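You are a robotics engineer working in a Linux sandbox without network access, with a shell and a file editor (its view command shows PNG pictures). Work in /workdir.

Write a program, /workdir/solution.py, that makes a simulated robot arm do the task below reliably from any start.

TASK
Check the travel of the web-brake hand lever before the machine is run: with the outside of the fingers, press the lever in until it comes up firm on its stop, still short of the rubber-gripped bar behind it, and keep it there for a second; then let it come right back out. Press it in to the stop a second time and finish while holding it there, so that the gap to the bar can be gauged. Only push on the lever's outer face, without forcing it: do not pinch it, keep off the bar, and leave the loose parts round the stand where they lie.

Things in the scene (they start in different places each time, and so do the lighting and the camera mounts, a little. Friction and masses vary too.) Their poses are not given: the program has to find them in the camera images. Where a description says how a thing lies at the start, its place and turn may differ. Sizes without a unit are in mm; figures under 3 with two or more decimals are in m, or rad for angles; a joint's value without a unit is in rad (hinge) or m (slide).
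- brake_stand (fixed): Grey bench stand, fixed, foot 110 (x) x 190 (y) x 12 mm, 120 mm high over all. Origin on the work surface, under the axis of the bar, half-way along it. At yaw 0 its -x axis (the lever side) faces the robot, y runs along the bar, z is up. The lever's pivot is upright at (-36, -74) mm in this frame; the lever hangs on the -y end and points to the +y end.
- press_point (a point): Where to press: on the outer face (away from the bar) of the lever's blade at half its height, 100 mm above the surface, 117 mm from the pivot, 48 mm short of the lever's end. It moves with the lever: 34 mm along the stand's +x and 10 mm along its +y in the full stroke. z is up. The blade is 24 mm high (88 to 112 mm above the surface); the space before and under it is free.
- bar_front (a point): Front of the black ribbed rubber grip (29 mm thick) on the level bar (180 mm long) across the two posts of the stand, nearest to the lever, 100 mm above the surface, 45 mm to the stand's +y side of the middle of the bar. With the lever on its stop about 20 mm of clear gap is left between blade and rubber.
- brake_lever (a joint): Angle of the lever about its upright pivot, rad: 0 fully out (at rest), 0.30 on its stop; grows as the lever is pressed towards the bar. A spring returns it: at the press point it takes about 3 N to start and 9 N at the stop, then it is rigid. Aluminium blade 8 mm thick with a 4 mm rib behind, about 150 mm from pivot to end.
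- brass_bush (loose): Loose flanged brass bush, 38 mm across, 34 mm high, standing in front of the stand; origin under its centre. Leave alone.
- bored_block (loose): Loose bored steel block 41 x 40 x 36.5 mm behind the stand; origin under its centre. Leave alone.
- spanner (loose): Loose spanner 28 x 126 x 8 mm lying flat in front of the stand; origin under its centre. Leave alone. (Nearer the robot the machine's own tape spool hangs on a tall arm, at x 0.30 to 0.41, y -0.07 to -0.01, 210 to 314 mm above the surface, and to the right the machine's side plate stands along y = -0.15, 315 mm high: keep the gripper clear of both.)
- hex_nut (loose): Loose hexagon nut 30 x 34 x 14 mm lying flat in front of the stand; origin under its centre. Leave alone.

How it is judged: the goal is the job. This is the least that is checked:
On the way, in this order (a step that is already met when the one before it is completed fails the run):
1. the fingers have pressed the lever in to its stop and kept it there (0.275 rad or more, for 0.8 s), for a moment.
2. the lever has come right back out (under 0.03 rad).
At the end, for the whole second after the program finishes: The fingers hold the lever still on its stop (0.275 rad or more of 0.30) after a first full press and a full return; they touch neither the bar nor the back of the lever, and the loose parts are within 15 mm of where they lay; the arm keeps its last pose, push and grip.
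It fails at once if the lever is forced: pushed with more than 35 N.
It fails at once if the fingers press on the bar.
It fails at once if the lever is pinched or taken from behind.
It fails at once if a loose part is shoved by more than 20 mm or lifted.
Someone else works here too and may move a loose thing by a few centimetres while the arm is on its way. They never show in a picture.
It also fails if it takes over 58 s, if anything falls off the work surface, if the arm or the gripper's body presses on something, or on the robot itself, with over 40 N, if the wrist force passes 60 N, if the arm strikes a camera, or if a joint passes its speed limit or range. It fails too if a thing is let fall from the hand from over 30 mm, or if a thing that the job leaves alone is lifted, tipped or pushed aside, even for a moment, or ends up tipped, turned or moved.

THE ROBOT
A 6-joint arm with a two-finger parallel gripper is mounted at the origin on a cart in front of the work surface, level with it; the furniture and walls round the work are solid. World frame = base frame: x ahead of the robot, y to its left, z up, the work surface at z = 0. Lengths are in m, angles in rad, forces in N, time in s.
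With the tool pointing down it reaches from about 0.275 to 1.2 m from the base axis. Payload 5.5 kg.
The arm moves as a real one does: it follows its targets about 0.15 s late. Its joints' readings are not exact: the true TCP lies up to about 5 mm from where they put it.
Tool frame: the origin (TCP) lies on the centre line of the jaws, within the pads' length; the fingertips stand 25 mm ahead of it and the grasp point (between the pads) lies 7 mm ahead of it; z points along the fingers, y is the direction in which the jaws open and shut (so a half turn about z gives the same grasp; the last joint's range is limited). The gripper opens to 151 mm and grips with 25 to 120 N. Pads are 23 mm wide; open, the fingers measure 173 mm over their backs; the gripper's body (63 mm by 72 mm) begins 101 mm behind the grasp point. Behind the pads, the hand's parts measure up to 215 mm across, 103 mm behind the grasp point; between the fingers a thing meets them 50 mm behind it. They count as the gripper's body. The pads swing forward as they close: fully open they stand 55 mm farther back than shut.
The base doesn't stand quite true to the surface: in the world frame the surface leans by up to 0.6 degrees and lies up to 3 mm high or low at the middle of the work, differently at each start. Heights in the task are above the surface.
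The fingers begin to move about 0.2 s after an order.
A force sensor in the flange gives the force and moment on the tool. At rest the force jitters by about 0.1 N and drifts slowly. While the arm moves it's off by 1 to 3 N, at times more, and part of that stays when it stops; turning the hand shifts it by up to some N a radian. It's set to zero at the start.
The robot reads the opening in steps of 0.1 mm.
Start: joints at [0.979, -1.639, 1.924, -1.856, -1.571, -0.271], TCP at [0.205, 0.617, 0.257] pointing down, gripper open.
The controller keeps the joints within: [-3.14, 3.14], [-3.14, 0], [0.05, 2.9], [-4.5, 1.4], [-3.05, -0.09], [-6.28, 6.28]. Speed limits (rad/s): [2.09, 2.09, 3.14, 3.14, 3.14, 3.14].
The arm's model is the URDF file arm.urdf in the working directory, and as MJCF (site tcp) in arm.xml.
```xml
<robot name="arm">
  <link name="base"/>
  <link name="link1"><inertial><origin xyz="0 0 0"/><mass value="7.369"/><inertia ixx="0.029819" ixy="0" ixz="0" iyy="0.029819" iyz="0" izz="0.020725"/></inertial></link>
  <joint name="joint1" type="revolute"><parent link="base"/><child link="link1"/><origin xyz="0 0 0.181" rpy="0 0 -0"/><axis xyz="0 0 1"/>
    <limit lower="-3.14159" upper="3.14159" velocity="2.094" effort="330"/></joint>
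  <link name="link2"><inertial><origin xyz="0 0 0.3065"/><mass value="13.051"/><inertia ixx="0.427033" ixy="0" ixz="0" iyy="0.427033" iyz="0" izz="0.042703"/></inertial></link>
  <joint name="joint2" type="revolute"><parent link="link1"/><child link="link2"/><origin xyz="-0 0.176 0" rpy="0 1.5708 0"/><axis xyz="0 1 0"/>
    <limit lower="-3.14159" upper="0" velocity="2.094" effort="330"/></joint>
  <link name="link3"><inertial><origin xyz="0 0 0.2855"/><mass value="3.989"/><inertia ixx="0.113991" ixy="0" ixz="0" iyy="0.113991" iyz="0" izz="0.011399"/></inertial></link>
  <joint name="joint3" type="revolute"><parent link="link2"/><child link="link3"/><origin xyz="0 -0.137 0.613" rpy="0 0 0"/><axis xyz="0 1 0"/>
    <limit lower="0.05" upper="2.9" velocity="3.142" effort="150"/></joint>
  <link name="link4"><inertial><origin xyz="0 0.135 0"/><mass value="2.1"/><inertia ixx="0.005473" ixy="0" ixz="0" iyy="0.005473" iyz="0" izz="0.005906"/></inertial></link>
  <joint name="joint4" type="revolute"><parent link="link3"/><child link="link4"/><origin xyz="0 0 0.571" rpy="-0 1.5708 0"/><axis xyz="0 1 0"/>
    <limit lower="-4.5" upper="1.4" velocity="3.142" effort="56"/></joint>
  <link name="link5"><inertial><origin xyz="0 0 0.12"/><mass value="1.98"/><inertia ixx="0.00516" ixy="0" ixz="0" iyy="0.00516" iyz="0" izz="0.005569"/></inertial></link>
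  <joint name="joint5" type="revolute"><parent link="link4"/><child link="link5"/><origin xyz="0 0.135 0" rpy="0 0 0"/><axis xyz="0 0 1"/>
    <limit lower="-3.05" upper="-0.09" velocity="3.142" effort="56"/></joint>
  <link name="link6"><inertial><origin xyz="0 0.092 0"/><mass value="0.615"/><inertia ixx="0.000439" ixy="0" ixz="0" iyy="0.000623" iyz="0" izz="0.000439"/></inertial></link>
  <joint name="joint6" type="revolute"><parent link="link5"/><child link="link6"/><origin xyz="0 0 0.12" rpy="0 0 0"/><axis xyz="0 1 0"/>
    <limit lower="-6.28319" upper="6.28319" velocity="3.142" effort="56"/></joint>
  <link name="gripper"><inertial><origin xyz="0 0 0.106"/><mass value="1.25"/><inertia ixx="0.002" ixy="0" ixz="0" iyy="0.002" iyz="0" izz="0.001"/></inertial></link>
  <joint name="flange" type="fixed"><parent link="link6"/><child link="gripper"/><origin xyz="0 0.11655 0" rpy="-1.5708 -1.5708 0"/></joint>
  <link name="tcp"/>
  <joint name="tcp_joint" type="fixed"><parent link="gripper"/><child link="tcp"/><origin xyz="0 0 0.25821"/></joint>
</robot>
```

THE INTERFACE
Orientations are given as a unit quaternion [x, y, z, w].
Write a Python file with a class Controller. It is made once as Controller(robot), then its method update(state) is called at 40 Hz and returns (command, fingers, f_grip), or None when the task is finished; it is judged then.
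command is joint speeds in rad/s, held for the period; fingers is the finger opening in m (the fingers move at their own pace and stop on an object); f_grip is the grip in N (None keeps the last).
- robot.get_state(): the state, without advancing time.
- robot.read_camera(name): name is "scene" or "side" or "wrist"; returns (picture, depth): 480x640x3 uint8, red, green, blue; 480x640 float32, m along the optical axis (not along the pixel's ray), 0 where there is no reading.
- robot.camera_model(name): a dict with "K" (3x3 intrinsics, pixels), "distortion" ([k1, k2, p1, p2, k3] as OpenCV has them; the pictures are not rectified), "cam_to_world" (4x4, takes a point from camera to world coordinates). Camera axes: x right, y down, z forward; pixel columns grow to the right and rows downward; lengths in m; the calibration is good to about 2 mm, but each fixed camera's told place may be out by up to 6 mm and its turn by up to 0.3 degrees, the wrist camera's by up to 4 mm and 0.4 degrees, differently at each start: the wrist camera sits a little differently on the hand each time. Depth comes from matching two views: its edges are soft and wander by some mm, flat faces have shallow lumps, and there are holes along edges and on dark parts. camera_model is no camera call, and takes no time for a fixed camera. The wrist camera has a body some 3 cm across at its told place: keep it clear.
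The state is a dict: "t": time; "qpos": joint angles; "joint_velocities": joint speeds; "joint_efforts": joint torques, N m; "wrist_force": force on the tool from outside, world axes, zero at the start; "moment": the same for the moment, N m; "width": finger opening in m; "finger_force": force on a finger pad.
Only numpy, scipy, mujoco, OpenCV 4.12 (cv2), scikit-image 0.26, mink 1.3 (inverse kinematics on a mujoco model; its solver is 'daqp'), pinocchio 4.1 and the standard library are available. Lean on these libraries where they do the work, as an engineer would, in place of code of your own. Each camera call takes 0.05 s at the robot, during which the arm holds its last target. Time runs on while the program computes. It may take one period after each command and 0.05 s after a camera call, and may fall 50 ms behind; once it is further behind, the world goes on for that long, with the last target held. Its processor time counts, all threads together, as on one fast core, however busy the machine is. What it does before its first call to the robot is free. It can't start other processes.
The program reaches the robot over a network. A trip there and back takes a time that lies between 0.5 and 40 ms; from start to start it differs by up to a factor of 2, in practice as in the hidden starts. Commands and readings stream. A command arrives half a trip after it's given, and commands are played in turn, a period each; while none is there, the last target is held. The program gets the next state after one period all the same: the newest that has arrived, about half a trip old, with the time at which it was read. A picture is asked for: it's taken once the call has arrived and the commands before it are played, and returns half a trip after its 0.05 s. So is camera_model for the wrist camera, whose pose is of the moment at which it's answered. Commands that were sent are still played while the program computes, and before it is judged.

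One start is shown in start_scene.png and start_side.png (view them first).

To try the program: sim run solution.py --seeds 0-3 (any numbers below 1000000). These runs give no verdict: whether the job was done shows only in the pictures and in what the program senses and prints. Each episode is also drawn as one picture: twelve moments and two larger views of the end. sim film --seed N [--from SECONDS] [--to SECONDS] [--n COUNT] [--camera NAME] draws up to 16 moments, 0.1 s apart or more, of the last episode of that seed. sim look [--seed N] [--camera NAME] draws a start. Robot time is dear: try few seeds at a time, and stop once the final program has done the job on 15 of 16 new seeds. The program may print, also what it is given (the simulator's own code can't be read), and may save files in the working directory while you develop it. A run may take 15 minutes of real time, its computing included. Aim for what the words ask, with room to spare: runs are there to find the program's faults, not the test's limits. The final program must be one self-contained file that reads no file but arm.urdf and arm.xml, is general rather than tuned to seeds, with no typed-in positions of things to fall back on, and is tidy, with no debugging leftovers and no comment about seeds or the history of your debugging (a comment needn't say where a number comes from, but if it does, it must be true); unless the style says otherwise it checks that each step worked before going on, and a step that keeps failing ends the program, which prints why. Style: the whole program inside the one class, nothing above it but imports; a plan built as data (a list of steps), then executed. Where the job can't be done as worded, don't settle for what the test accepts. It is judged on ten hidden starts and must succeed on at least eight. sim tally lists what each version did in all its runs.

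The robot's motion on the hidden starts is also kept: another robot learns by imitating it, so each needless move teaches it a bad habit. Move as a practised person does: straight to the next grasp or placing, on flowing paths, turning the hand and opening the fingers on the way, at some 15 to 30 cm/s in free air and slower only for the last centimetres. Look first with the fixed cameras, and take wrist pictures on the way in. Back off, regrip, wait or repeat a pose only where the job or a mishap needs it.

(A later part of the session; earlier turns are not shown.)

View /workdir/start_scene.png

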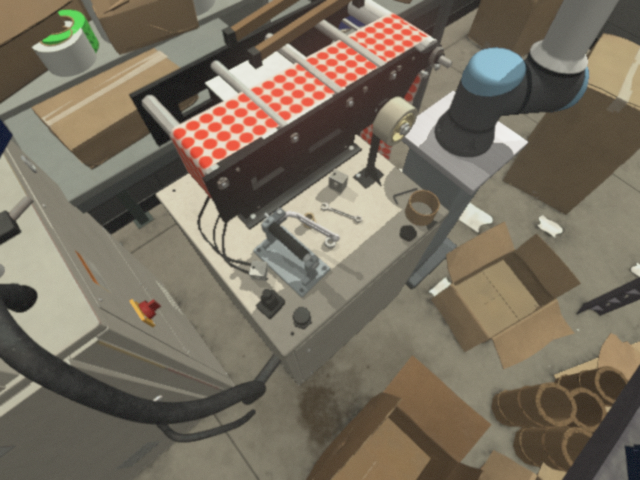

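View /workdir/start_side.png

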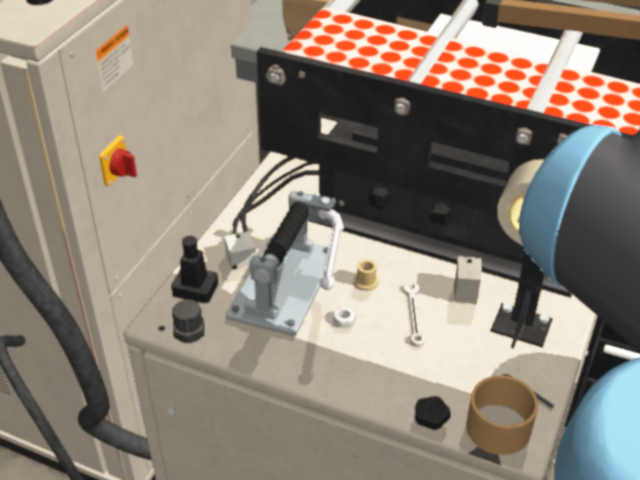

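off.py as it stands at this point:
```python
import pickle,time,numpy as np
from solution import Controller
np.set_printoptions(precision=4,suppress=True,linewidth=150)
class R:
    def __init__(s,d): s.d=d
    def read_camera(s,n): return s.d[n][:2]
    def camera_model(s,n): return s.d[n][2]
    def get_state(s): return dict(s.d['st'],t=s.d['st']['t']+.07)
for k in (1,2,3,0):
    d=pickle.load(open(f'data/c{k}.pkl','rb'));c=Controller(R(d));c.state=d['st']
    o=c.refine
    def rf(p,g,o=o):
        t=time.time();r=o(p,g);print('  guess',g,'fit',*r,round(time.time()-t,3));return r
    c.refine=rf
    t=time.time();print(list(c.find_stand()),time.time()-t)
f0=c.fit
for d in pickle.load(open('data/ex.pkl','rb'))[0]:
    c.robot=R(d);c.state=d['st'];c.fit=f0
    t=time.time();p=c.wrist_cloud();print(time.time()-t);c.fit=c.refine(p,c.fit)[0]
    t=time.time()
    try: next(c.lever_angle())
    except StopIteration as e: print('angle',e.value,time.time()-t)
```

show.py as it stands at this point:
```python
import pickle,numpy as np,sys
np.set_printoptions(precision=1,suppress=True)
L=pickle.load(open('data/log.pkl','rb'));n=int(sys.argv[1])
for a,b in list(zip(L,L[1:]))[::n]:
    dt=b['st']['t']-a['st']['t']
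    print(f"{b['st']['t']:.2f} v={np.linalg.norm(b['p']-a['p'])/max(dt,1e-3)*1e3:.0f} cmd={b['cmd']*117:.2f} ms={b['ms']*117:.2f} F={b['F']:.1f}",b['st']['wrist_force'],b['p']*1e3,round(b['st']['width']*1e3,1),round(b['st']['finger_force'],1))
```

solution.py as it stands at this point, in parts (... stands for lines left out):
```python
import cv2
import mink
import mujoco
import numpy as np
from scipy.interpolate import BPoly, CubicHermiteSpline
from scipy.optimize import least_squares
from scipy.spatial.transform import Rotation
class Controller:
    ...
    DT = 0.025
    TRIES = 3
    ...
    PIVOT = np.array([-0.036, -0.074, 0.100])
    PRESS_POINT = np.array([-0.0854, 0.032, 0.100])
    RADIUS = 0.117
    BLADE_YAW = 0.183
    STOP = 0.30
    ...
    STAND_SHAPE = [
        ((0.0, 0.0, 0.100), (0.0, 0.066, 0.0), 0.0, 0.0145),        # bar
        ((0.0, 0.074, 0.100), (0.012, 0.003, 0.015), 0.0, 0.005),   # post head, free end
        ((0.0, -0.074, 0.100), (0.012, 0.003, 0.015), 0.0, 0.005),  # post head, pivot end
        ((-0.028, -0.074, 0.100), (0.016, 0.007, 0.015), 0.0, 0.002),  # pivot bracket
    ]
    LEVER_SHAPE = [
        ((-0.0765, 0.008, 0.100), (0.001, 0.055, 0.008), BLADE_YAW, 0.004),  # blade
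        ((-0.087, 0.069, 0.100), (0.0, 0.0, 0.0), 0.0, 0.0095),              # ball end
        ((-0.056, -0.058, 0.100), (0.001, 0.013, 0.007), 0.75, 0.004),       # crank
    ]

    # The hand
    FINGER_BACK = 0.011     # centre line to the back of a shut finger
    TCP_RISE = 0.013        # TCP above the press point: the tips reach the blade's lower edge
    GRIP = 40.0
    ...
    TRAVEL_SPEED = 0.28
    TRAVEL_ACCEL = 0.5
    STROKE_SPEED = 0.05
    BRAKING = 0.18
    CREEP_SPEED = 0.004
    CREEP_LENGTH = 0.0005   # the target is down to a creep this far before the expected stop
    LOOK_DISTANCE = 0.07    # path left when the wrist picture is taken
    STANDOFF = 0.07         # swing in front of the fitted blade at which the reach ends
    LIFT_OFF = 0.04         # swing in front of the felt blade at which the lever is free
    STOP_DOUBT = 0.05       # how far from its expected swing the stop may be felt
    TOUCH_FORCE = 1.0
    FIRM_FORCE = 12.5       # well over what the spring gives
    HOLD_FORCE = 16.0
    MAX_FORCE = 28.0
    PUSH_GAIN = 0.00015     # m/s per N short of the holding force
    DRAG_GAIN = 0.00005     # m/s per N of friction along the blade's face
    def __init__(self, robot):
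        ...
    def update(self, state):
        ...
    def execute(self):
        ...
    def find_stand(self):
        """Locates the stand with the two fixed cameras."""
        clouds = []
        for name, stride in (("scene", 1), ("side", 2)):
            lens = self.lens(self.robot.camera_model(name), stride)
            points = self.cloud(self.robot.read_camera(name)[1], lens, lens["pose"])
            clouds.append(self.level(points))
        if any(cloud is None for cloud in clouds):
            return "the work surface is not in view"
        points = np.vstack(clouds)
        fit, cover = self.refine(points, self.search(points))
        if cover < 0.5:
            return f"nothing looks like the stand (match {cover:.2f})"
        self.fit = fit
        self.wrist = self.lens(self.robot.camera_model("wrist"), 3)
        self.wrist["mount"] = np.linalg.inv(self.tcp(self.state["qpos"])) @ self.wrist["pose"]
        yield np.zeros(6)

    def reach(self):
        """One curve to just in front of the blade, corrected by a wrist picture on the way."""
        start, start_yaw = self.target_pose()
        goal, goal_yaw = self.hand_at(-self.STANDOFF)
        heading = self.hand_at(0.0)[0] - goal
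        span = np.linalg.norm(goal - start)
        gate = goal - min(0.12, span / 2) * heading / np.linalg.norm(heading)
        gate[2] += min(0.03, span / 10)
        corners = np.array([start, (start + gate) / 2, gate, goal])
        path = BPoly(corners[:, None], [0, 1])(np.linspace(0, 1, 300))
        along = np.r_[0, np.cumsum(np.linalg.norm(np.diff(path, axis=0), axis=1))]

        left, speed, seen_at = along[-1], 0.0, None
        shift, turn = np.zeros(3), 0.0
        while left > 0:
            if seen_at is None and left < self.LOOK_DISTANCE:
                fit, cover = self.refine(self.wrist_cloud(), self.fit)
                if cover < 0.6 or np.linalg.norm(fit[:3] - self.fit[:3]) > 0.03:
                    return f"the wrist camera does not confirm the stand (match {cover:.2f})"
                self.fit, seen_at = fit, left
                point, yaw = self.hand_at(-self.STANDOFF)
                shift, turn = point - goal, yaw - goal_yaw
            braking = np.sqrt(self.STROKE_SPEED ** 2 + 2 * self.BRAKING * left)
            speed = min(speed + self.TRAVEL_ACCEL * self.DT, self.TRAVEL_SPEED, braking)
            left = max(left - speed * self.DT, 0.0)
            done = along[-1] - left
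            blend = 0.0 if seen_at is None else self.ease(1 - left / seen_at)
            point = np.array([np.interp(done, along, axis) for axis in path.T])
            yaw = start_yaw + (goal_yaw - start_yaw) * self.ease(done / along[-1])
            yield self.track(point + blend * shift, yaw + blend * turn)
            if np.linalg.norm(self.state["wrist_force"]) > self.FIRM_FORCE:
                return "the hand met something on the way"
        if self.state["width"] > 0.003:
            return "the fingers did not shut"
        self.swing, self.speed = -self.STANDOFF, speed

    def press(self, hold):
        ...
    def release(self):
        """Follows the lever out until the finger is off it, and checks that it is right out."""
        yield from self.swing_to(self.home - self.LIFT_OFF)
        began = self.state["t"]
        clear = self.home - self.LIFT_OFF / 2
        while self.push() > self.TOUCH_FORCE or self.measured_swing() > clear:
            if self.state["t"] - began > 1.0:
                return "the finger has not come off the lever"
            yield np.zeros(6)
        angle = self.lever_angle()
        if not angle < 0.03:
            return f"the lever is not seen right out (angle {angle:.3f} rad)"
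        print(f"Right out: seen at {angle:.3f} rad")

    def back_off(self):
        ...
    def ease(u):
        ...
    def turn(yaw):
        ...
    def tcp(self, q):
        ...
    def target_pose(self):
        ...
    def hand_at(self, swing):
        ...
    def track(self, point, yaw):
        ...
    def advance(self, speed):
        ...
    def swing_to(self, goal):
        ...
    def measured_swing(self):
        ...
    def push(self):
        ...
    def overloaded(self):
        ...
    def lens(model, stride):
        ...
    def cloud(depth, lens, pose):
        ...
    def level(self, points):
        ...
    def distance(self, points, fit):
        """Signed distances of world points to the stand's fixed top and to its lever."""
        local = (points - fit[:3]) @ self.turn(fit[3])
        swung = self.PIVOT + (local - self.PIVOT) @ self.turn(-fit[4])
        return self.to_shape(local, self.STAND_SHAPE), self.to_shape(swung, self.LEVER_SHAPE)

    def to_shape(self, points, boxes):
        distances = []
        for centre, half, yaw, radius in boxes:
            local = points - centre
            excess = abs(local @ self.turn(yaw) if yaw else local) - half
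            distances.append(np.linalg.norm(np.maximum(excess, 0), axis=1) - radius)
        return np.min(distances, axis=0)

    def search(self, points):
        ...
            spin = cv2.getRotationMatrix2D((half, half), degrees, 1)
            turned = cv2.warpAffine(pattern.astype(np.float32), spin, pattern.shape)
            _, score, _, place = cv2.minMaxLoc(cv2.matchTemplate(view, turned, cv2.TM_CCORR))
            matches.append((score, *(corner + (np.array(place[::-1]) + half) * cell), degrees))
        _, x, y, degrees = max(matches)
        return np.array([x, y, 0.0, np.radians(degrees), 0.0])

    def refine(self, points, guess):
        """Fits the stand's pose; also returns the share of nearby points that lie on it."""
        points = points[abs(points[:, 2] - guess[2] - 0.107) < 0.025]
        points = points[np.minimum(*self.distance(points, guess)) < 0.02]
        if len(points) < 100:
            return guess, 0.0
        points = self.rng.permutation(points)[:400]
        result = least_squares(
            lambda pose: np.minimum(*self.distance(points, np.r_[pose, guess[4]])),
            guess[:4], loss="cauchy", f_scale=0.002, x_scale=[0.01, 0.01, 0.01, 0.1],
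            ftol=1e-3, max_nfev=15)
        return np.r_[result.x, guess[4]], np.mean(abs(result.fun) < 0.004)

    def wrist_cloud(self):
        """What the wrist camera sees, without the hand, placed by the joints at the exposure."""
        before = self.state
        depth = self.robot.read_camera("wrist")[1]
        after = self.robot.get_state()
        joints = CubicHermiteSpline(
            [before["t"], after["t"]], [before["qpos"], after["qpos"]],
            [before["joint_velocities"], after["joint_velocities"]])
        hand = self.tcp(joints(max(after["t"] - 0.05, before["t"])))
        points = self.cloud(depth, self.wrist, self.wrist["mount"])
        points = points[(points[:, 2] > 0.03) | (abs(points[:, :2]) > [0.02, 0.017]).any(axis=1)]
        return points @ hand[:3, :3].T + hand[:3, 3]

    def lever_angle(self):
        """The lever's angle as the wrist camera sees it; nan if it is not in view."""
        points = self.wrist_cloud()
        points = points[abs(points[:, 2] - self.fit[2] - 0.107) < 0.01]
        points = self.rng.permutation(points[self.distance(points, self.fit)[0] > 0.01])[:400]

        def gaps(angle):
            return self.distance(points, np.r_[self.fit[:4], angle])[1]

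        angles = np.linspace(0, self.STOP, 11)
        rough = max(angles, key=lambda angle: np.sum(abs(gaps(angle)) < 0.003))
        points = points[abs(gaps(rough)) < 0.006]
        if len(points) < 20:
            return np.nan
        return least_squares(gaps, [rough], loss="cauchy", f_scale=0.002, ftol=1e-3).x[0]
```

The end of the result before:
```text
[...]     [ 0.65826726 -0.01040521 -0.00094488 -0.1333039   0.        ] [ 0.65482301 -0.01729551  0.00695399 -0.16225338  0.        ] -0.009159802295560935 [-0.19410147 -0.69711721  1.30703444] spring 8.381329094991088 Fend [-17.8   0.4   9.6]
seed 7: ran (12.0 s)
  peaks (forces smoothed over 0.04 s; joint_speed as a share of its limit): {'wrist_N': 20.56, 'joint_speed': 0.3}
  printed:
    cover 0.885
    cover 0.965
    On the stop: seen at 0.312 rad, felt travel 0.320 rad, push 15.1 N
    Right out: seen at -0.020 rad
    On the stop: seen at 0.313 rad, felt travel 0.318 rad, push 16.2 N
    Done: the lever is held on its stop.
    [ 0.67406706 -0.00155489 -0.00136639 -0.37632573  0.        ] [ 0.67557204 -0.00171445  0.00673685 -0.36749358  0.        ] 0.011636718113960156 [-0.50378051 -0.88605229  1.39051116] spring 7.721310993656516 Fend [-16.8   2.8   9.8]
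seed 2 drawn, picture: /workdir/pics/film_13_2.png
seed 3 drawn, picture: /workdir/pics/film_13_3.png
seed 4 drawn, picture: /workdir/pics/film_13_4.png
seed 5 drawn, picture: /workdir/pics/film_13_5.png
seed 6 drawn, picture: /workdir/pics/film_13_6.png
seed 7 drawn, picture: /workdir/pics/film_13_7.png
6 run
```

```bash
cd /workdir; cat >> tail.txt <<'E'
    def wrist_cloud(s):
        import pickle, os
        p=Base.wrist_cloud(s); k=len([f for f in os.listdir('data') if f[0]=='w'])
        pickle.dump((p,s.fit,s.tcp(s.state['qpos'])),open(f'data/w{k}.pkl','wb')); print('dump',k); return p
E
cat solution.py tail.txt > dbg.py; sim run dbg.py --seeds 6;  sim run dbg.py --seeds 7
cat > wv.py <<'E'
import pickle,cv2,sys,numpy as np
from solution import Controller
np.set_printoptions(precision=4,suppress=True)
c=Controller(None);L=[]
for k in sys.argv[1:]:
    p,f,T=pickle.load(open(f'data/w{k}.pkl','rb'))
    for _ in range(3): r=c.refine(p,f);print(k,r[0]-f,r[1])
    if len(L)>=3 and 0: pass
    S=(p-f[:3])@c.turn(f[3]);S=S[(S[:,2]>.06)&(S[:,2]<.15)]
    A=np.full((520,440,3),255,np.uint8);px=lambda a:(int((a[0]+.16)*2000),int((.13-a[1])*2000))
    g=np.mgrid[-.16:.06:.0005,-.13:.13:.0005].reshape(2,-1).T;g=np.c_[g,np.full(len(g),.1)]
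    for a in g[abs(np.minimum(*c.distance(g,np.zeros(5))))<.0003]: cv2.circle(A,px(a),0,(0,0,0))
    col=cv2.applyColorMap(np.clip((S[:,2]-.07)/.07*255,0,255).astype(np.uint8)[:,None],cv2.COLORMAP_JET)[:,0]
    for a,b in zip(S,col): cv2.circle(A,px(a),1,[int(i) for i in b],-1)
    L.append(A)
while len(L)%4: L.append(L[0]*0)
cv2.imwrite('a.png',np.vstack([np.hstack(L[i:i+4]) for i in range(0,len(L),4)]))
E
python3 wv.py $(seq 0 $(( $(ls data/w*|wc -l)-1 )))
```

View /workdir/a.png

```text
seed 6: ran (14.01 s)
  peaks (forces smoothed over 0.04 s; joint_speed as a share of its limit): {'wrist_N': 20.48, 'joint_speed': 0.32}
  printed:
    cover 0.835
    dump 0
    cover 0.6225
    reach to the lever: the wrist camera does not confirm the stand (match 0.62)
    dump 1
    cover 0.59
    reach to the lever: the wrist camera does not confirm the stand (match 0.59)
    dump 2
    cover 0.9925
    dump 3
    On the stop: seen at 0.290 rad, felt travel 0.306 rad, push 14.8 N
    dump 4
    Right out: seen at -0.017 rad
    dump 5
    On the stop: seen at 0.292 rad, felt travel 0.305 rad, push 16.6 N
    Done: the lever is held on its stop.
    [ 0.65826726 -0.01040521 -0.00094488 -0.1333039   0.        ] [ 0.65482301 -0.01729551  0.00695399 -0.16225338  0.        ] -0.009159802295560935 [-0.19410147 -0.69711721  1.30703444] spring 8.381329094991088 Fend [-17.8   0.4   9.6]
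seed 6 drawn, picture: /workdir/pics/film_14_6.png
1 run
seed 7: ran (12.0 s)
  peaks (forces smoothed over 0.04 s; joint_speed as a share of its limit): {'wrist_N': 20.56, 'joint_speed': 0.3}
  printed:
    cover 0.885
    dump 6
    cover 0.965
    dump 7
    On the stop: seen at 0.312 rad, felt travel 0.320 rad, push 15.1 N
    dump 8
    Right out: seen at -0.020 rad
    dump 9
    On the stop: seen at 0.313 rad, felt travel 0.318 rad, push 16.2 N
    Done: the lever is held on its stop.
    [ 0.67406706 -0.00155489 -0.00136639 -0.37632573  0.        ] [ 0.67557204 -0.00171445  0.00673685 -0.36749358  0.        ] 0.011636718113960156 [-0.50378051 -0.88605229  1.39051116] spring 7.721310993656516 Fend [-16.8   2.8   9.8]
seed 7 drawn, picture: /workdir/pics/film_15_7.png
1 run
0 [-0.004  -0.0054  0.009  -0.0206  0.    ] 0.9975
0 [-0.0041 -0.0056  0.009  -0.0212  0.    ] 0.995
0 [-0.0127  0.0047  0.0282 -0.0287  0.    ] 0.5975
1 [-0.0136  0.0028  0.0303 -0.0984  0.    ] 0.5725
1 [-0.0041 -0.006   0.0089 -0.026   0.    ] 0.995
1 [-0.0119  0.0011  0.0301 -0.0812  0.    ] 0.61
2 [-0.0034 -0.0069  0.008  -0.0268  0.    ] 0.9925
2 [-0.0032 -0.0068  0.0081 -0.0276  0.    ] 0.99
2 [-0.0034 -0.0076  0.008  -0.0289  0.    ] 0.995
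3 [-0.0005  0.0017  0.0008  0.0056  0.    ] 0.9725
3 [-0.0005  0.0017  0.0009 -0.0013  0.    ] 0.9875
3 [-0.0004  0.0018  0.0009  0.0103  0.    ] 0.98
4 [-0.0011  0.0018  0.0007 -0.0047  0.    ] 0.9925
4 [-0.0009  0.0015  0.0007 -0.0003  0.    ] 0.985
4 [-0.001   0.0015  0.0007 -0.0062  0.    ] 0.995
5 [-0.0006  0.0013  0.0008 -0.0019  0.    ] 0.99
5 [-0.0004  0.0015  0.0007 -0.0078  0.    ] 0.9825
5 [-0.0005  0.0015  0.0008  0.0062  0.    ] 0.97
6 [-0.0008 -0.0076  0.0082  0.0037  0.    ] 0.9975
6 [-0.0007 -0.0072  0.0084  0.0017  0.    ] 0.9975
6 [ 0.0008 -0.0029  0.0084  0.0059  0.    ] 0.985
7 [-0.0028 -0.0061  0.0002 -0.0175  0.    ] 0.975
7 [-0.0027 -0.0063  0.0003 -0.0167  0.    ] 0.9575
7 [-0.0026 -0.0065  0.0002 -0.0221  0.    ] 0.9425
8 [-0.0033 -0.0067  0.0002 -0.0159  0.    ] 0.99
8 [-0.0032 -0.0065  0.0002 -0.0127  0.    ] 0.9825
8 [-0.0031 -0.0065  0.0001 -0.0137  0.    ] 0.985
9 [-0.0031 -0.0066  0.     -0.0195  0.    ] 0.96
9 [-0.0027 -0.006   0.     -0.0158  0.    ] 0.9525
9 [-0.0028 -0.0061  0.0001 -0.014   0.    ] 0.9575
```

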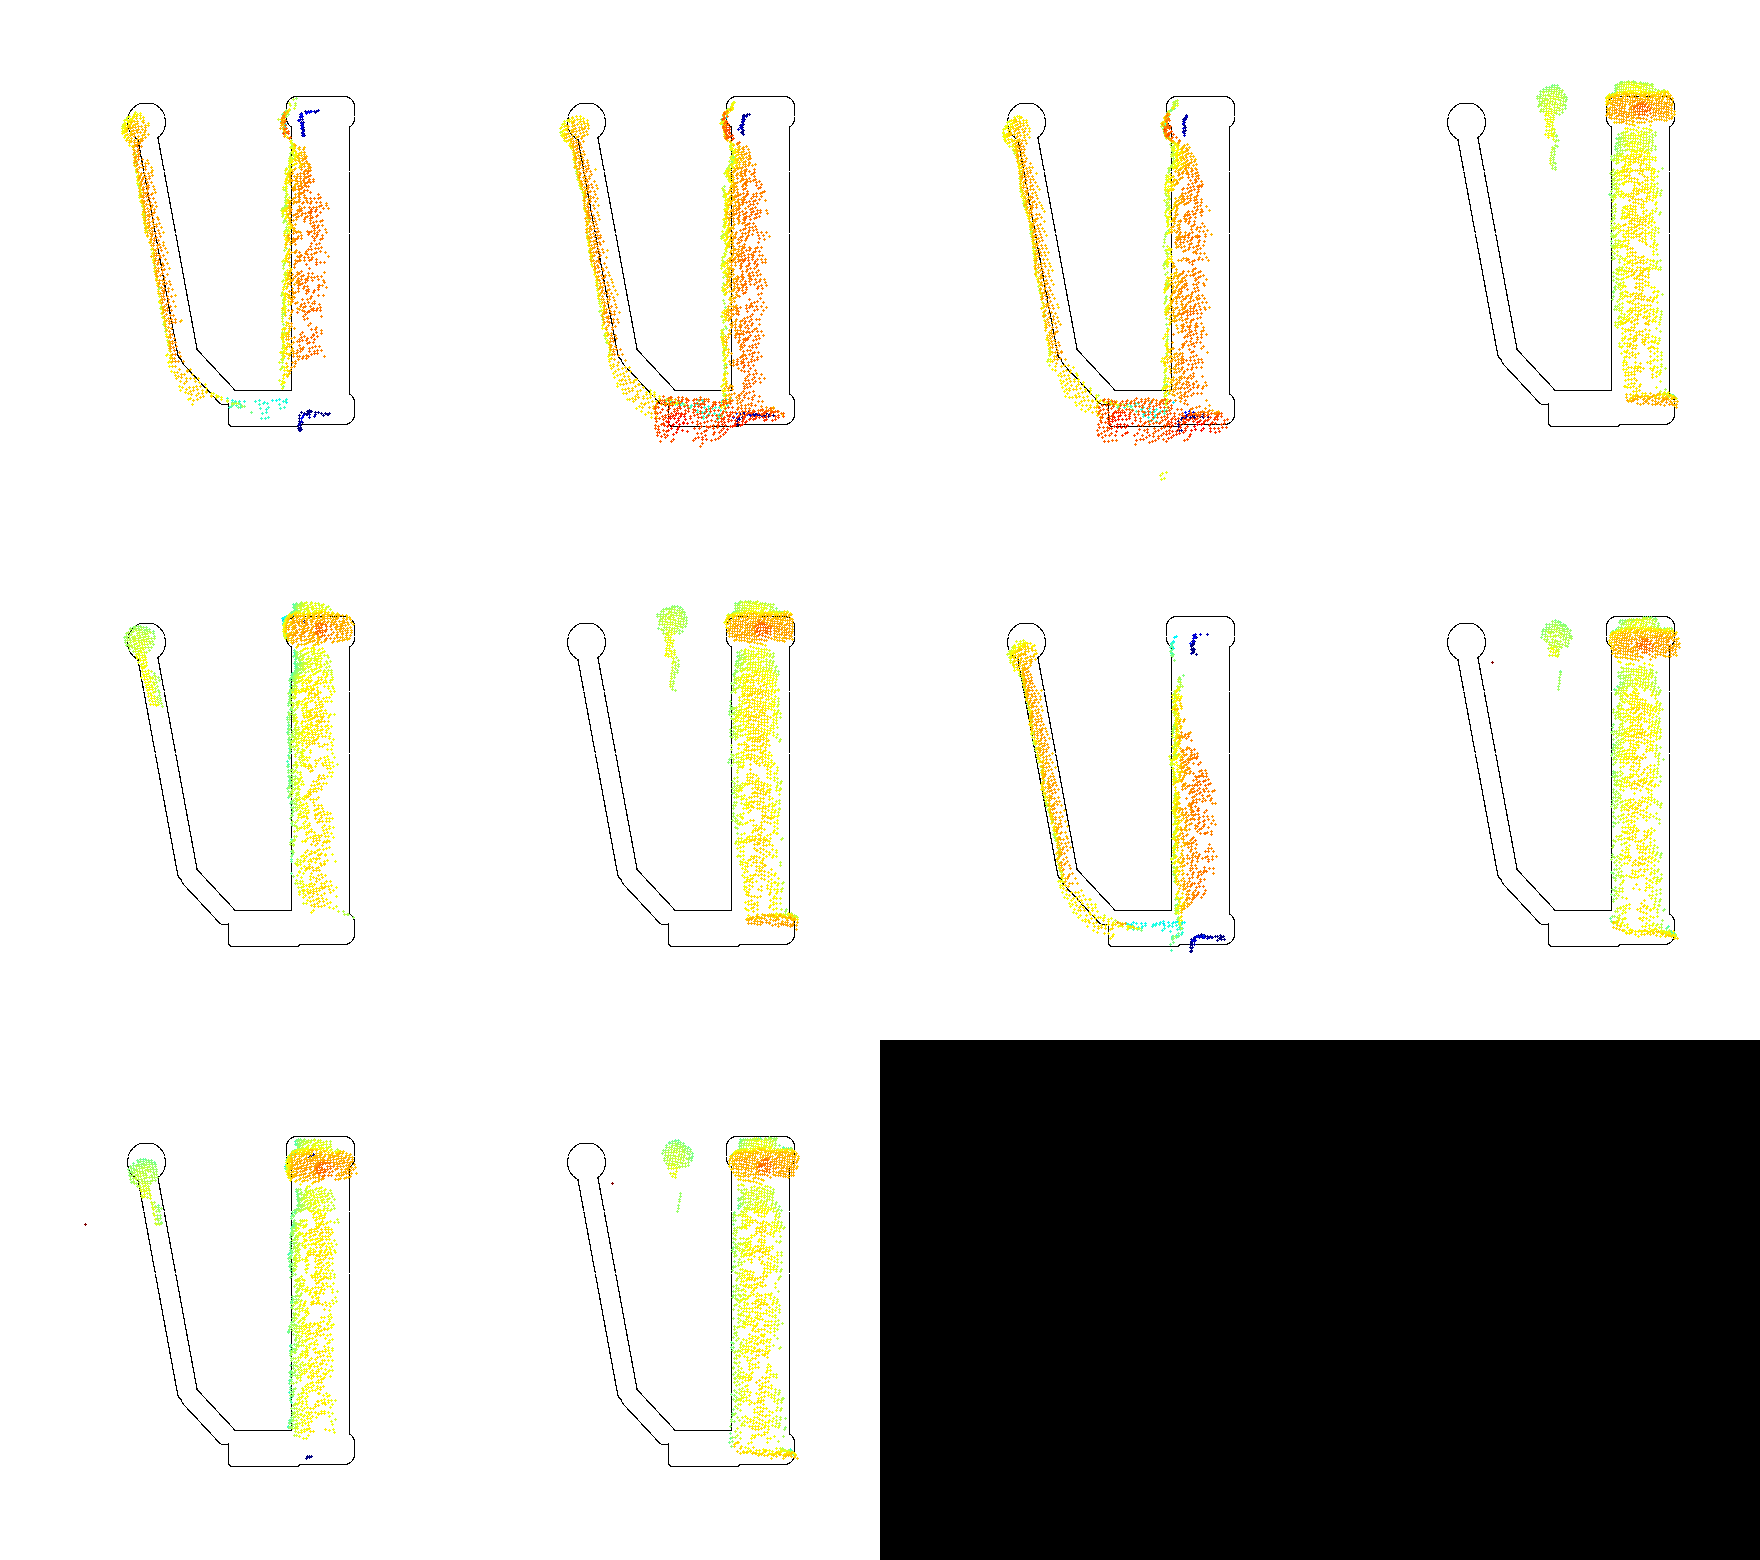

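```bash
cd /workdir; python3 - <<'E'
s=open('solution.py').read()
def rep(a,b):
    global s
    assert s.count(a)==1,a
    s=s.replace(a,b)
def between(a,b,new):
    global s
    i=s.index(a);j=s.index(b) if b else len(s);s=s[:i]+new+s[j:]
rep("(-0.087, 0.069, 0.100), (0.0, 0.0, 0.0), 0.0, 0.0095),   ","(-0.0885, 0.069, 0.100), (0.0, 0.0, 0.0), 0.0, 0.0095),  ")
between("    def refine","    def wrist_cloud",'''    def near_stand(self, points, fit, margin):
        points = points[abs(points[:, 2] - fit[2] - 0.107) < 0.028]
        points = points[np.minimum(*self.distance(points, fit)) < margin]
        return self.rng.permutation(points)[:600]

    def refine(self, points, guess, free=4):
        """Adjusts the first `free` numbers of a fit; also gives the share of points it explains."""
        points = self.near_stand(points, guess, 0.02)
        if len(points) < 100:
            return guess, 0.0
        leeway = np.array([0.025, 0.025, 0.018, 0.15, 0.1])

        def adjusted(change):
            return guess + leeway * np.pad(change, (0, 5 - free))

        change = np.zeros(free)
        for loss in ("soft_l1", "cauchy"):
            result = least_squares(lambda c: np.minimum(*self.distance(points, adjusted(c))), change,
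                                   bounds=(-1, 1), loss=loss, f_scale=0.002, ftol=1e-3, max_nfev=10)
            change = result.x
        return adjusted(change), np.mean(abs(result.fun) < 0.004)

''')
rep('''        points = self.cloud(depth, self.wrist, self.wrist["mount"])
        points = points[(points[:, 2] > 0.03) | (abs(points[:, :2]) > [0.02, 0.017]).any(axis=1)]
        return points @ hand[:3, :3].T + hand[:3, 3]
''','''        points = self.cloud(depth, self.wrist, self.wrist["mount"])
        fingers = (points[:, 2] < 0.03) & (abs(points[:, :2]) < [0.02, 0.017]).all(axis=1)
        return points[~fingers] @ hand[:3, :3].T + hand[:3, 3]
''')
rep("without the hand, placed","without the fingers, placed")
between("    def lever_angle",None,'''    def lever_angle(self):
        """The lever's angle against the bar in a wrist picture; nan if it is not in view."""
        points = self.near_stand(self.wrist_cloud(), self.fit, 0.04)

        def on_lever(fit):
            return np.sum(abs(self.distance(points, fit)[1]) < 0.003)

        guesses = [np.r_[self.fit[:4], angle] for angle in np.linspace(0, self.STOP, 7)]
        fit, cover = self.refine(points, max(guesses, key=on_lever), free=5)
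        return fit[4] if cover > 0.6 and on_lever(fit) >= 15 else np.nan
''')
between("        span = np.linalg.norm(goal","        path = BPoly",'''        heading /= np.linalg.norm(heading)
        span = min(np.linalg.norm(goal - start), 0.3)
        gate = goal + span * (np.array([0.0, 0.0, 0.3]) - 0.2 * heading)
        corners = np.array([start, gate, gate, goal - 0.12 * span * heading, goal])
''')
rep('''                if cover < 0.6 or np.linalg.norm(fit[:3] - self.fit[:3]) > 0.03:''','''                if cover < 0.75:''')
rep('''corrected by a wrist picture on the way."""''','''corrected by a wrist picture on the way.

        It comes in from above, which keeps the whole stand in view, and levels out at the end.
        """''')
open('solution.py','w').write(s)
E
cat > t2.py <<'E'
import pickle,time,numpy as np
from solution import Controller
from scipy.interpolate import BPoly
np.set_printoptions(precision=4,suppress=True,linewidth=150)
c=Controller(None)
for k in range(10):
    p,f,T=pickle.load(open(f'data/w{k}.pkl','rb'));c.fit=f;c.wrist_cloud=lambda:p
    t=time.time()
    if k in(0,1,2,6):
        R=[c.refine(p,f) for _ in range(20)];D=np.array([r[0]-f for r in R]);print(k,D.mean(0),D.std(0),min(r[1] for r in R),(time.time()-t)/20)
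        g=R[0][0];e=[]
        for _ in range(40):
            r=c.refine(p,g+np.random.uniform(-1,1,5)*[.012,.014,.012,.05,0]);e.append(abs(r[0]-g))
        print('   worst from perturbed',np.max(e,0))
    else:
        A=[c.lever_angle() for _ in range(20)];print(k,np.mean(A).round(3),np.min(A).round(3),np.max(A).round(3),(time.time()-t)/20)
start=np.array([.205,.617,.257])
for yaw in(-.55,-.4,-.1,.1,.3):
    c.fit=np.array([.68,0,0,yaw,0]);goal,gy=c.hand_at(-.07);h=c.hand_at(0)[0]-goal;h/=np.linalg.norm(h);span=.3
    gate=goal+span*(np.array([0,0,.3])-.2*h)
    P=BPoly(np.array([start,gate,gate,goal-.12*span*h,goal])[:,None],[0,1])(np.linspace(0,1,300))
    al=np.r_[0,np.cumsum(np.linalg.norm(np.diff(P,axis=0),axis=1))];left=al[-1]-al
    S=(P-c.fit[:3])@c.turn(yaw)
    print(yaw,al[-1].round(3),[(S[np.argmin(abs(left-l))]*1e3).round().tolist() for l in(.2,.1,.07,.04,.02,.01,0)], 'ball',np.min(np.linalg.norm(S[:,:2]-[-.0885,.069],axis=1)).round(3))
E
OMP_NUM_THREADS=1 python3 t2.py; OMP_NUM_THREADS=1 python3 off.py 2>&1 | head -8
```

```text
0 [-0.0041 -0.0064  0.009  -0.0246  0.    ] [0.0001 0.0002 0.     0.001  0.    ] 0.99 0.0175418496131897
   worst from perturbed [0.0002 0.0006 0.0002 0.0048 0.    ]
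1 [-0.0042 -0.0069  0.009  -0.0284  0.    ] [0.0001 0.0003 0.     0.0018 0.    ] 0.9866666666666667 0.014563536643981934
   worst from perturbed [0.0074 0.0078 0.0222 0.0529 0.    ]
2 [-0.0033 -0.0072  0.008  -0.0291  0.    ] [0.0001 0.0002 0.0001 0.0017 0.    ] 0.9816666666666667 0.013704001903533936
   worst from perturbed [0.0003 0.0008 0.0002 0.0057 0.    ]
3 0.3 0.293 0.307 0.0142126202583313
4 -0.016 -0.019 -0.011 0.015062975883483886
5 0.3 0.297 0.303 0.014653611183166503
6 [-0.0006 -0.0074  0.0084  0.0008  0.    ] [0.0002 0.0005 0.     0.0014 0.    ] 0.9833333333333333 0.0178708553314209
   worst from perturbed [0.0062 0.0163 0.0191 0.0928 0.    ]
7 0.303 0.299 0.309 0.018121659755706787
8 -0.012 -0.015 -0.008 0.017106902599334717
9 0.305 0.3 0.31 0.017869675159454347
-0.55 0.72 [[-264.0, 51.0, 204.0], [-175.0, 14.0, 175.0], [-151.0, 9.0, 158.0], [-131.0, 10.0, 136.0], [-119.0, 16.0, 121.0], [-112.0, 20.0, 115.0], [-103.0, 26.0, 113.0]] ball 0.046
-0.4 0.729 [[-254.0, 72.0, 204.0], [-173.0, 20.0, 175.0], [-150.0, 11.0, 158.0], [-131.0, 11.0, 136.0], [-119.0, 16.0, 121.0], [-112.0, 20.0, 115.0], [-103.0, 26.0, 113.0]] ball 0.046
-0.1 0.756 [[-226.0, 108.0, 204.0], [-167.0, 32.0, 176.0], [-148.0, 16.0, 160.0], [-131.0, 11.0, 136.0], [-119.0, 16.0, 121.0], [-112.0, 20.0, 115.0], [-103.0, 26.0, 113.0]] ball 0.046
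0.1 0.778 [[-202.0, 126.0, 204.0], [-161.0, 38.0, 177.0], [-146.0, 18.0, 160.0], [-130.0, 12.0, 136.0], [-119.0, 16.0, 121.0], [-112.0, 20.0, 115.0], [-103.0, 26.0, 113.0]] ball 0.046
0.3 0.803 [[-174.0, 137.0, 203.0], [-153.0, 44.0, 178.0], [-143.0, 21.0, 161.0], [-130.0, 12.0, 137.0], [-119.0, 16.0, 121.0], [-112.0, 20.0, 115.0], [-103.0, 26.0, 113.0]] ball 0.046
  guess [0.679  0.0282 0.     0.0873 0.    ] fit [ 0.6786  0.0267 -0.001   0.062   0.    ] 0.8266666666666667 0.016
[array([0., 0., 0., 0., 0., 0.])] 0.10643887519836426
  guess [ 0.671  -0.016   0.     -0.4363  0.    ] fit [ 0.6735 -0.0164 -0.0016 -0.4518  0.    ] 0.765 0.021
[array([0., 0., 0., 0., 0., 0.])] 0.11499309539794922
  guess [ 0.667   0.016   0.     -0.0873  0.    ] fit [ 0.6666  0.0153 -0.0013 -0.0898  0.    ] 0.8866666666666667 0.012
[array([0., 0., 0., 0., 0., 0.])] 0.1052088737487793
  guess [ 0.659  -0.016   0.     -0.4363  0.    ] fit [ 0.6612 -0.0174 -0.0013 -0.3926  0.    ] 0.875 0.015
[array([0., 0., 0., 0., 0., 0.])] 0.10986161231994629
```

```bash
cd /workdir; python3 - <<'E'
s=open('solution.py').read()
def rep(a,b):
    global s
    assert s.count(a)==1,a
    s=s.replace(a,b)
rep('''        """Signed distances of world points to the stand's fixed top and to its lever."""
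        local = (points - fit[:3]) @ self.turn(fit[3])
''','''        """Signed distances of world points to the stand's fixed top and to its lever.

        No camera sees their undersides, so the shapes run straight down from mid-height.
        """
        local = (points - fit[:3]) @ self.turn(fit[3])
        local[:, 2] = np.maximum(local[:, 2], self.PIVOT[2])
''')
rep('''            distances.append(np.linalg.norm(np.maximum(excess, 0), axis=1) - radius)
''','''            outside = np.linalg.norm(np.maximum(excess, 0), axis=1)
            distances.append(outside + np.minimum(excess.max(axis=1), 0) - radius)
''')
rep('''        points = np.vstack(clouds)
        fit, cover = self.refine(points, self.search(points))
        if cover < 0.5:
            return f"nothing looks like the stand (match {cover:.2f})"
        self.fit = fit
''','''        guess = self.search(np.vstack(clouds))
        fits, covers = zip(*(self.refine(cloud, guess) for cloud in clouds))
        if max(covers) < 0.6:
            return f"nothing looks like the stand (match {max(covers):.2f})"
        self.fit = np.average(fits, axis=0, weights=covers)
''')
rep("gate = goal + span * (np.array([0.0, 0.0, 0.3]) - 0.2 * heading)","gate = goal + span * self.turn(self.fit[3]) @ [-0.2, 0.0, 0.3]")
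rep("goal - 0.12 * span","goal - 0.1 * span")
open('solution.py','w').write(s)
E
OMP_NUM_THREADS=1 python3 t2.py | head -14; OMP_NUM_THREADS=1 python3 off.py 2>&1 | head -12
```

```text
0 [-0.0041 -0.0067  0.0091 -0.0242  0.    ] [0.0001 0.0001 0.0001 0.0011 0.    ] 0.9883333333333333 0.02717622518539429
   worst from perturbed [0.0002 0.0005 0.0002 0.0043 0.    ]
1 [-0.0042 -0.0071  0.009  -0.029   0.    ] [0.0001 0.0003 0.0001 0.0014 0.    ] 0.9766666666666667 0.02538743019104004
   worst from perturbed [0.0004 0.0005 0.0003 0.0057 0.    ]
2 [-0.0034 -0.0074  0.008  -0.0286  0.    ] [0.0001 0.0002 0.0001 0.0017 0.    ] 0.975 0.02396601438522339
   worst from perturbed [0.0004 0.0005 0.0002 0.0059 0.    ]
3 0.3 0.295 0.304 0.02387564182281494
4 -0.016 -0.019 -0.011 0.025013625621795654
5 0.3 0.297 0.303 0.024594831466674804
6 [-0.0008 -0.0079  0.0084  0.0002  0.    ] [0.0001 0.0003 0.     0.0014 0.    ] 0.9733333333333334 0.02171989679336548
   worst from perturbed [0.0009 0.0023 0.0003 0.0048 0.    ]
7 0.303 0.298 0.308 0.030053210258483887
8 -0.012 -0.015 -0.008 0.029762816429138184
9 0.305 0.301 0.309 0.029627609252929687
  guess [0.679  0.0282 0.     0.0873 0.    ] fit [ 0.6808  0.0259 -0.002   0.0472  0.    ] 0.97 0.023
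  guess [0.679  0.0282 0.     0.0873 0.    ] fit [ 0.6738  0.0239 -0.0026  0.0441  0.    ] 0.7096219931271478 0.032
[array([0., 0., 0., 0., 0., 0.])] 0.14276838302612305
  guess [ 0.671  -0.016   0.     -0.4363  0.    ] fit [ 0.6655 -0.0184 -0.0007 -0.3942  0.    ] 0.9366666666666666 0.029
  guess [ 0.671  -0.016   0.     -0.4363  0.    ] fit [ 0.6796 -0.0147 -0.0043 -0.4068  0.    ] 0.79 0.024
[array([0., 0., 0., 0., 0., 0.])] 0.14189434051513672
  guess [ 0.667   0.016   0.     -0.0873  0.    ] fit [ 0.6676  0.0123 -0.0016 -0.0915  0.    ] 0.96 0.018
  guess [ 0.667   0.016   0.     -0.0873  0.    ] fit [ 0.661   0.0167 -0.0036 -0.0368  0.    ] 0.7858508604206501 0.027
[array([0., 0., 0., 0., 0., 0.])] 0.14111113548278809
  guess [ 0.659  -0.016   0.     -0.4363  0.    ] fit [ 0.658  -0.0219 -0.0012 -0.3916  0.    ] 0.98 0.019
  guess [ 0.659  -0.016   0.     -0.4363  0.    ] fit [ 0.6627 -0.017  -0.0022 -0.3712  0.    ] 0.83 0.02
[array([0., 0., 0., 0., 0., 0.])] 0.13465309143066406
```

```bash
cd /workdir; sed -i 's/if not angle < 0.03:/if not angle < 0.015:/' solution.py; head -n -3 tail.txt > t && mv t tail.txt; cat solution.py tail.txt > dbg.py; sim run dbg.py --seeds 6-7; python3 show.py 4 | cut -c1-90 | head -50; sim film --seed 6 --from 2.6 --to 10 --n 12 --camera side
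```

```text
seed 6: stopped at 0.00 s: the program stopped with an error, or used up its computing time (0.0 s)
  peaks (forces smoothed over 0.04 s; joint_speed as a share of its limit): {'wrist_N': 0.0, 'joint_speed': 0.0}
  printed:
    Traceback (most recent call last):
      File "/workdir/dbg.py", line 433
        def wrist_cloud(s):
                           ^
    IndentationError: expected an indented block after function definition on line 433
seed 7: stopped at 0.00 s: the program stopped with an error, or used up its computing time (0.0 s)
  peaks (forces smoothed over 0.04 s; joint_speed as a share of its limit): {'wrist_N': 0.0, 'joint_speed': 0.0}
  printed:
    Traceback (most recent call last):
      File "/workdir/dbg.py", line 433
        def wrist_cloud(s):
                           ^
    IndentationError: expected an indented block after function definition on line 433
2 run
0.23 v=0 cmd=nan ms=nan F=nan [ 0.1  0.  -0. ] [205.  616.9 257. ] 150.8 0.0
0.33 v=1 cmd=nan ms=nan F=nan [ 0.1  0.  -0.1] [205.  616.8 257. ] 150.8 0.0
0.42 v=21 cmd=nan ms=nan F=nan [-0.3  0.2 -0.2] [205.5 615.8 256.8] 150.8 0.0
0.53 v=62 cmd=nan ms=nan F=nan [-0.3  0.8  0.7] [207.4 611.7 256. ] 142.7 0.0
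0.62 v=112 cmd=nan ms=nan F=nan [-0.7  0.8 -1. ] [211.1 603.5 254.3] 129.5 0.0
0.72 v=159 cmd=nan ms=nan F=nan [-1.5  1.4  0.3] [217.  590.9 251.9] 112.7 0.0
0.82 v=209 cmd=nan ms=nan F=nan [-0.3  1.5  0.7] [224.9 573.9 248.5] 93.1 0.0
0.93 v=254 cmd=nan ms=nan F=nan [-0.7  0.4 -0. ] [234.8 552.6 244.3] 75.1 0.0
1.02 v=273 cmd=nan ms=nan F=nan [-0.9 -0.2 -0.5] [245.9 528.7 239.6] 59.2 0.0
1.12 v=278 cmd=nan ms=nan F=nan [ 0.2  0.6 -0.9] [257.4 504.  234.6] 43.2 0.0
1.23 v=280 cmd=nan ms=nan F=nan [ 1.2  0.7 -0.4] [269.  479.1 229.6] 27.2 0.0
1.32 v=280 cmd=nan ms=nan F=nan [-0.6  0.3  0.4] [280.7 454.2 224.5] 11.2 0.0
1.43 v=280 cmd=nan ms=nan F=nan [ 0.  -0.5 -0.2] [292.6 429.4 219.4] 0.1 0.0
1.52 v=280 cmd=nan ms=nan F=nan [-0.8 -0.1  0.2] [304.6 404.6 214.3] 0.0 0.0
1.62 v=280 cmd=nan ms=nan F=nan [-0.6  0.2  0.2] [316.7 380.  209.1] -0.0 0.0
1.73 v=280 cmd=nan ms=nan F=nan [-1.  -0.8  1. ] [329.  355.4 203.9] 0.0 0.0
1.82 v=279 cmd=nan ms=nan F=nan [-0.6 -0.5  0.6] [341.5 330.9 198.6] 0.0 0.0
1.93 v=280 cmd=nan ms=nan F=nan [-0.2  1.2 -1.1] [354.3 306.6 193.3] -0.0 0.0
2.02 v=280 cmd=nan ms=nan F=nan [0.5 0.1 0.1] [367.4 282.5 188. ] 0.0 0.0
2.12 v=280 cmd=nan ms=nan F=nan [ 0.2 -0.1 -0.4] [380.7 258.6 182.5] 0.0 0.0
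2.23 v=280 cmd=nan ms=nan F=nan [-1.1 -0.6 -0.2] [394.5 234.9 176.9] 0.0 0.0
2.33 v=279 cmd=nan ms=nan F=nan [-0.9  0.6 -0. ] [408.7 211.5 171.3] -0.0 0.0
2.42 v=279 cmd=nan ms=nan F=nan [-1.1  1.  -0. ] [423.6 188.5 165.6] -0.0 0.0
2.52 v=271 cmd=nan ms=nan F=nan [-1.1  0.3  0.3] [438.8 166.4 159.8] 0.0 0.0
2.62 v=256 cmd=nan ms=nan F=nan [-0.3 -0.3  0.7] [454.  145.8 154.2] -0.0 0.0
2.73 v=239 cmd=nan ms=nan F=nan [ 1.  -0.8  0. ] [469.  127.2 148.7] 0.0 0.0
2.83 v=221 cmd=nan ms=nan F=nan [-0.2 -0.1 -0.3] [483.9 110.7 143.4] 0.0 0.0
2.92 v=203 cmd=nan ms=nan F=nan [-1.3 -0.2 -0.2] [498.4  96.5 138.5] 0.0 0.0
3.12 v=77 cmd=nan ms=nan F=nan [-0.7  0.1 -0.2] [520.8  78.1 130.9] -0.0 0.0
3.23 v=116 cmd=nan ms=nan F=nan [-1.6  0.4  0.5] [528.9  73.1 128.7] -0.0 0.0
3.33 v=133 cmd=nan ms=nan F=nan [-0.7  0.2 -0.1] [540.4  67.3 126.7] 0.0 0.0
3.42 v=125 cmd=nan ms=nan F=nan [-0.7  0.5  0.6] [552.3  62.7 125.2] 0.0 0.0
3.52 v=109 cmd=nan ms=nan F=nan [-0.6  0.4  0.6] [563.5  59.9 123.9] 0.0 0.0
3.62 v=92 cmd=nan ms=nan F=nan [-0.2  0.7 -0.5] [573.2  58.7 122.6] 0.0 0.0
3.73 v=74 cmd=-4.44 ms=-15.08 F=0.0 [-0.8 -0.2 -0.2] [581.1  58.6 121.2] 0.0 0.0
3.83 v=50 cmd=0.56 ms=-9.67 F=0.0 [-0.5  0.4 -0.2] [586.8  59.2 120.2] 0.0 0.0
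3.92 v=51 cmd=5.56 ms=-4.78 F=0.0 [-1.5 -0.7  0.4] [591.7  60.  119.9] -0.0 0.0
4.03 v=51 cmd=10.56 ms=0.20 F=0.0 [-0.4  0.6 -0.6] [596.8  60.8 119.8] -0.0 0.0
4.12 v=50 cmd=15.56 ms=4.96 F=3.6 [-4.8 -2.1  2.4] [601.6  61.4 119.7] -0.0 1.8
4.22 v=50 cmd=20.56 ms=9.88 F=4.2 [-4.9 -1.5  2.7] [606.6  61.9 119.6] -0.0 2.1
4.33 v=51 cmd=25.42 ms=14.82 F=4.8 [-6.3 -0.8  3.5] [611.7  62.1 119.6] -0.0 2.4
4.42 v=50 cmd=29.45 ms=19.75 F=5.4 [-5.5 -1.7  3.8] [616.8  62.2 119.6] -0.0 2.7
4.53 v=46 cmd=32.54 ms=24.40 F=6.0 [-7.2 -0.6  4.3] [621.5  62.  119.6] -0.0 3.0
4.62 v=38 cmd=34.70 ms=28.37 F=6.5 [-7.5 -0.5  4.9] [625.6  61.7 119.6] -0.0 3.2
4.72 v=28 cmd=35.89 ms=31.46 F=6.8 [-7.3 -1.   5.5] [628.7  61.4 119.6] -0.0 3.4
4.83 v=20 cmd=36.32 ms=33.66 F=7.1 [-8.2 -0.6  5.3] [631.   61.1 119.6] -0.0 3.5
4.92 v=9 cmd=36.72 ms=34.89 F=7.2 [-7.9 -0.8  5.2] [632.2  61.  119.6] -0.0 3.6
5.03 v=6 cmd=37.12 ms=35.53 F=7.3 [-8.1 -0.5  5.4] [632.9  60.9 119.6] -0.0 3.6
5.12 v=4 cmd=37.52 ms=35.97 F=7.4 [-8.3 -0.1  5.4] [633.3  60.8 119.6] -0.0 3.7
5.22 v=4 cmd=37.92 ms=36.36 F=7.4 [-8.6 -0.1  4.9] [633.7  60.7 119.6] -0.0 3.7
picture: /workdir/pics/part_2_6.png
```

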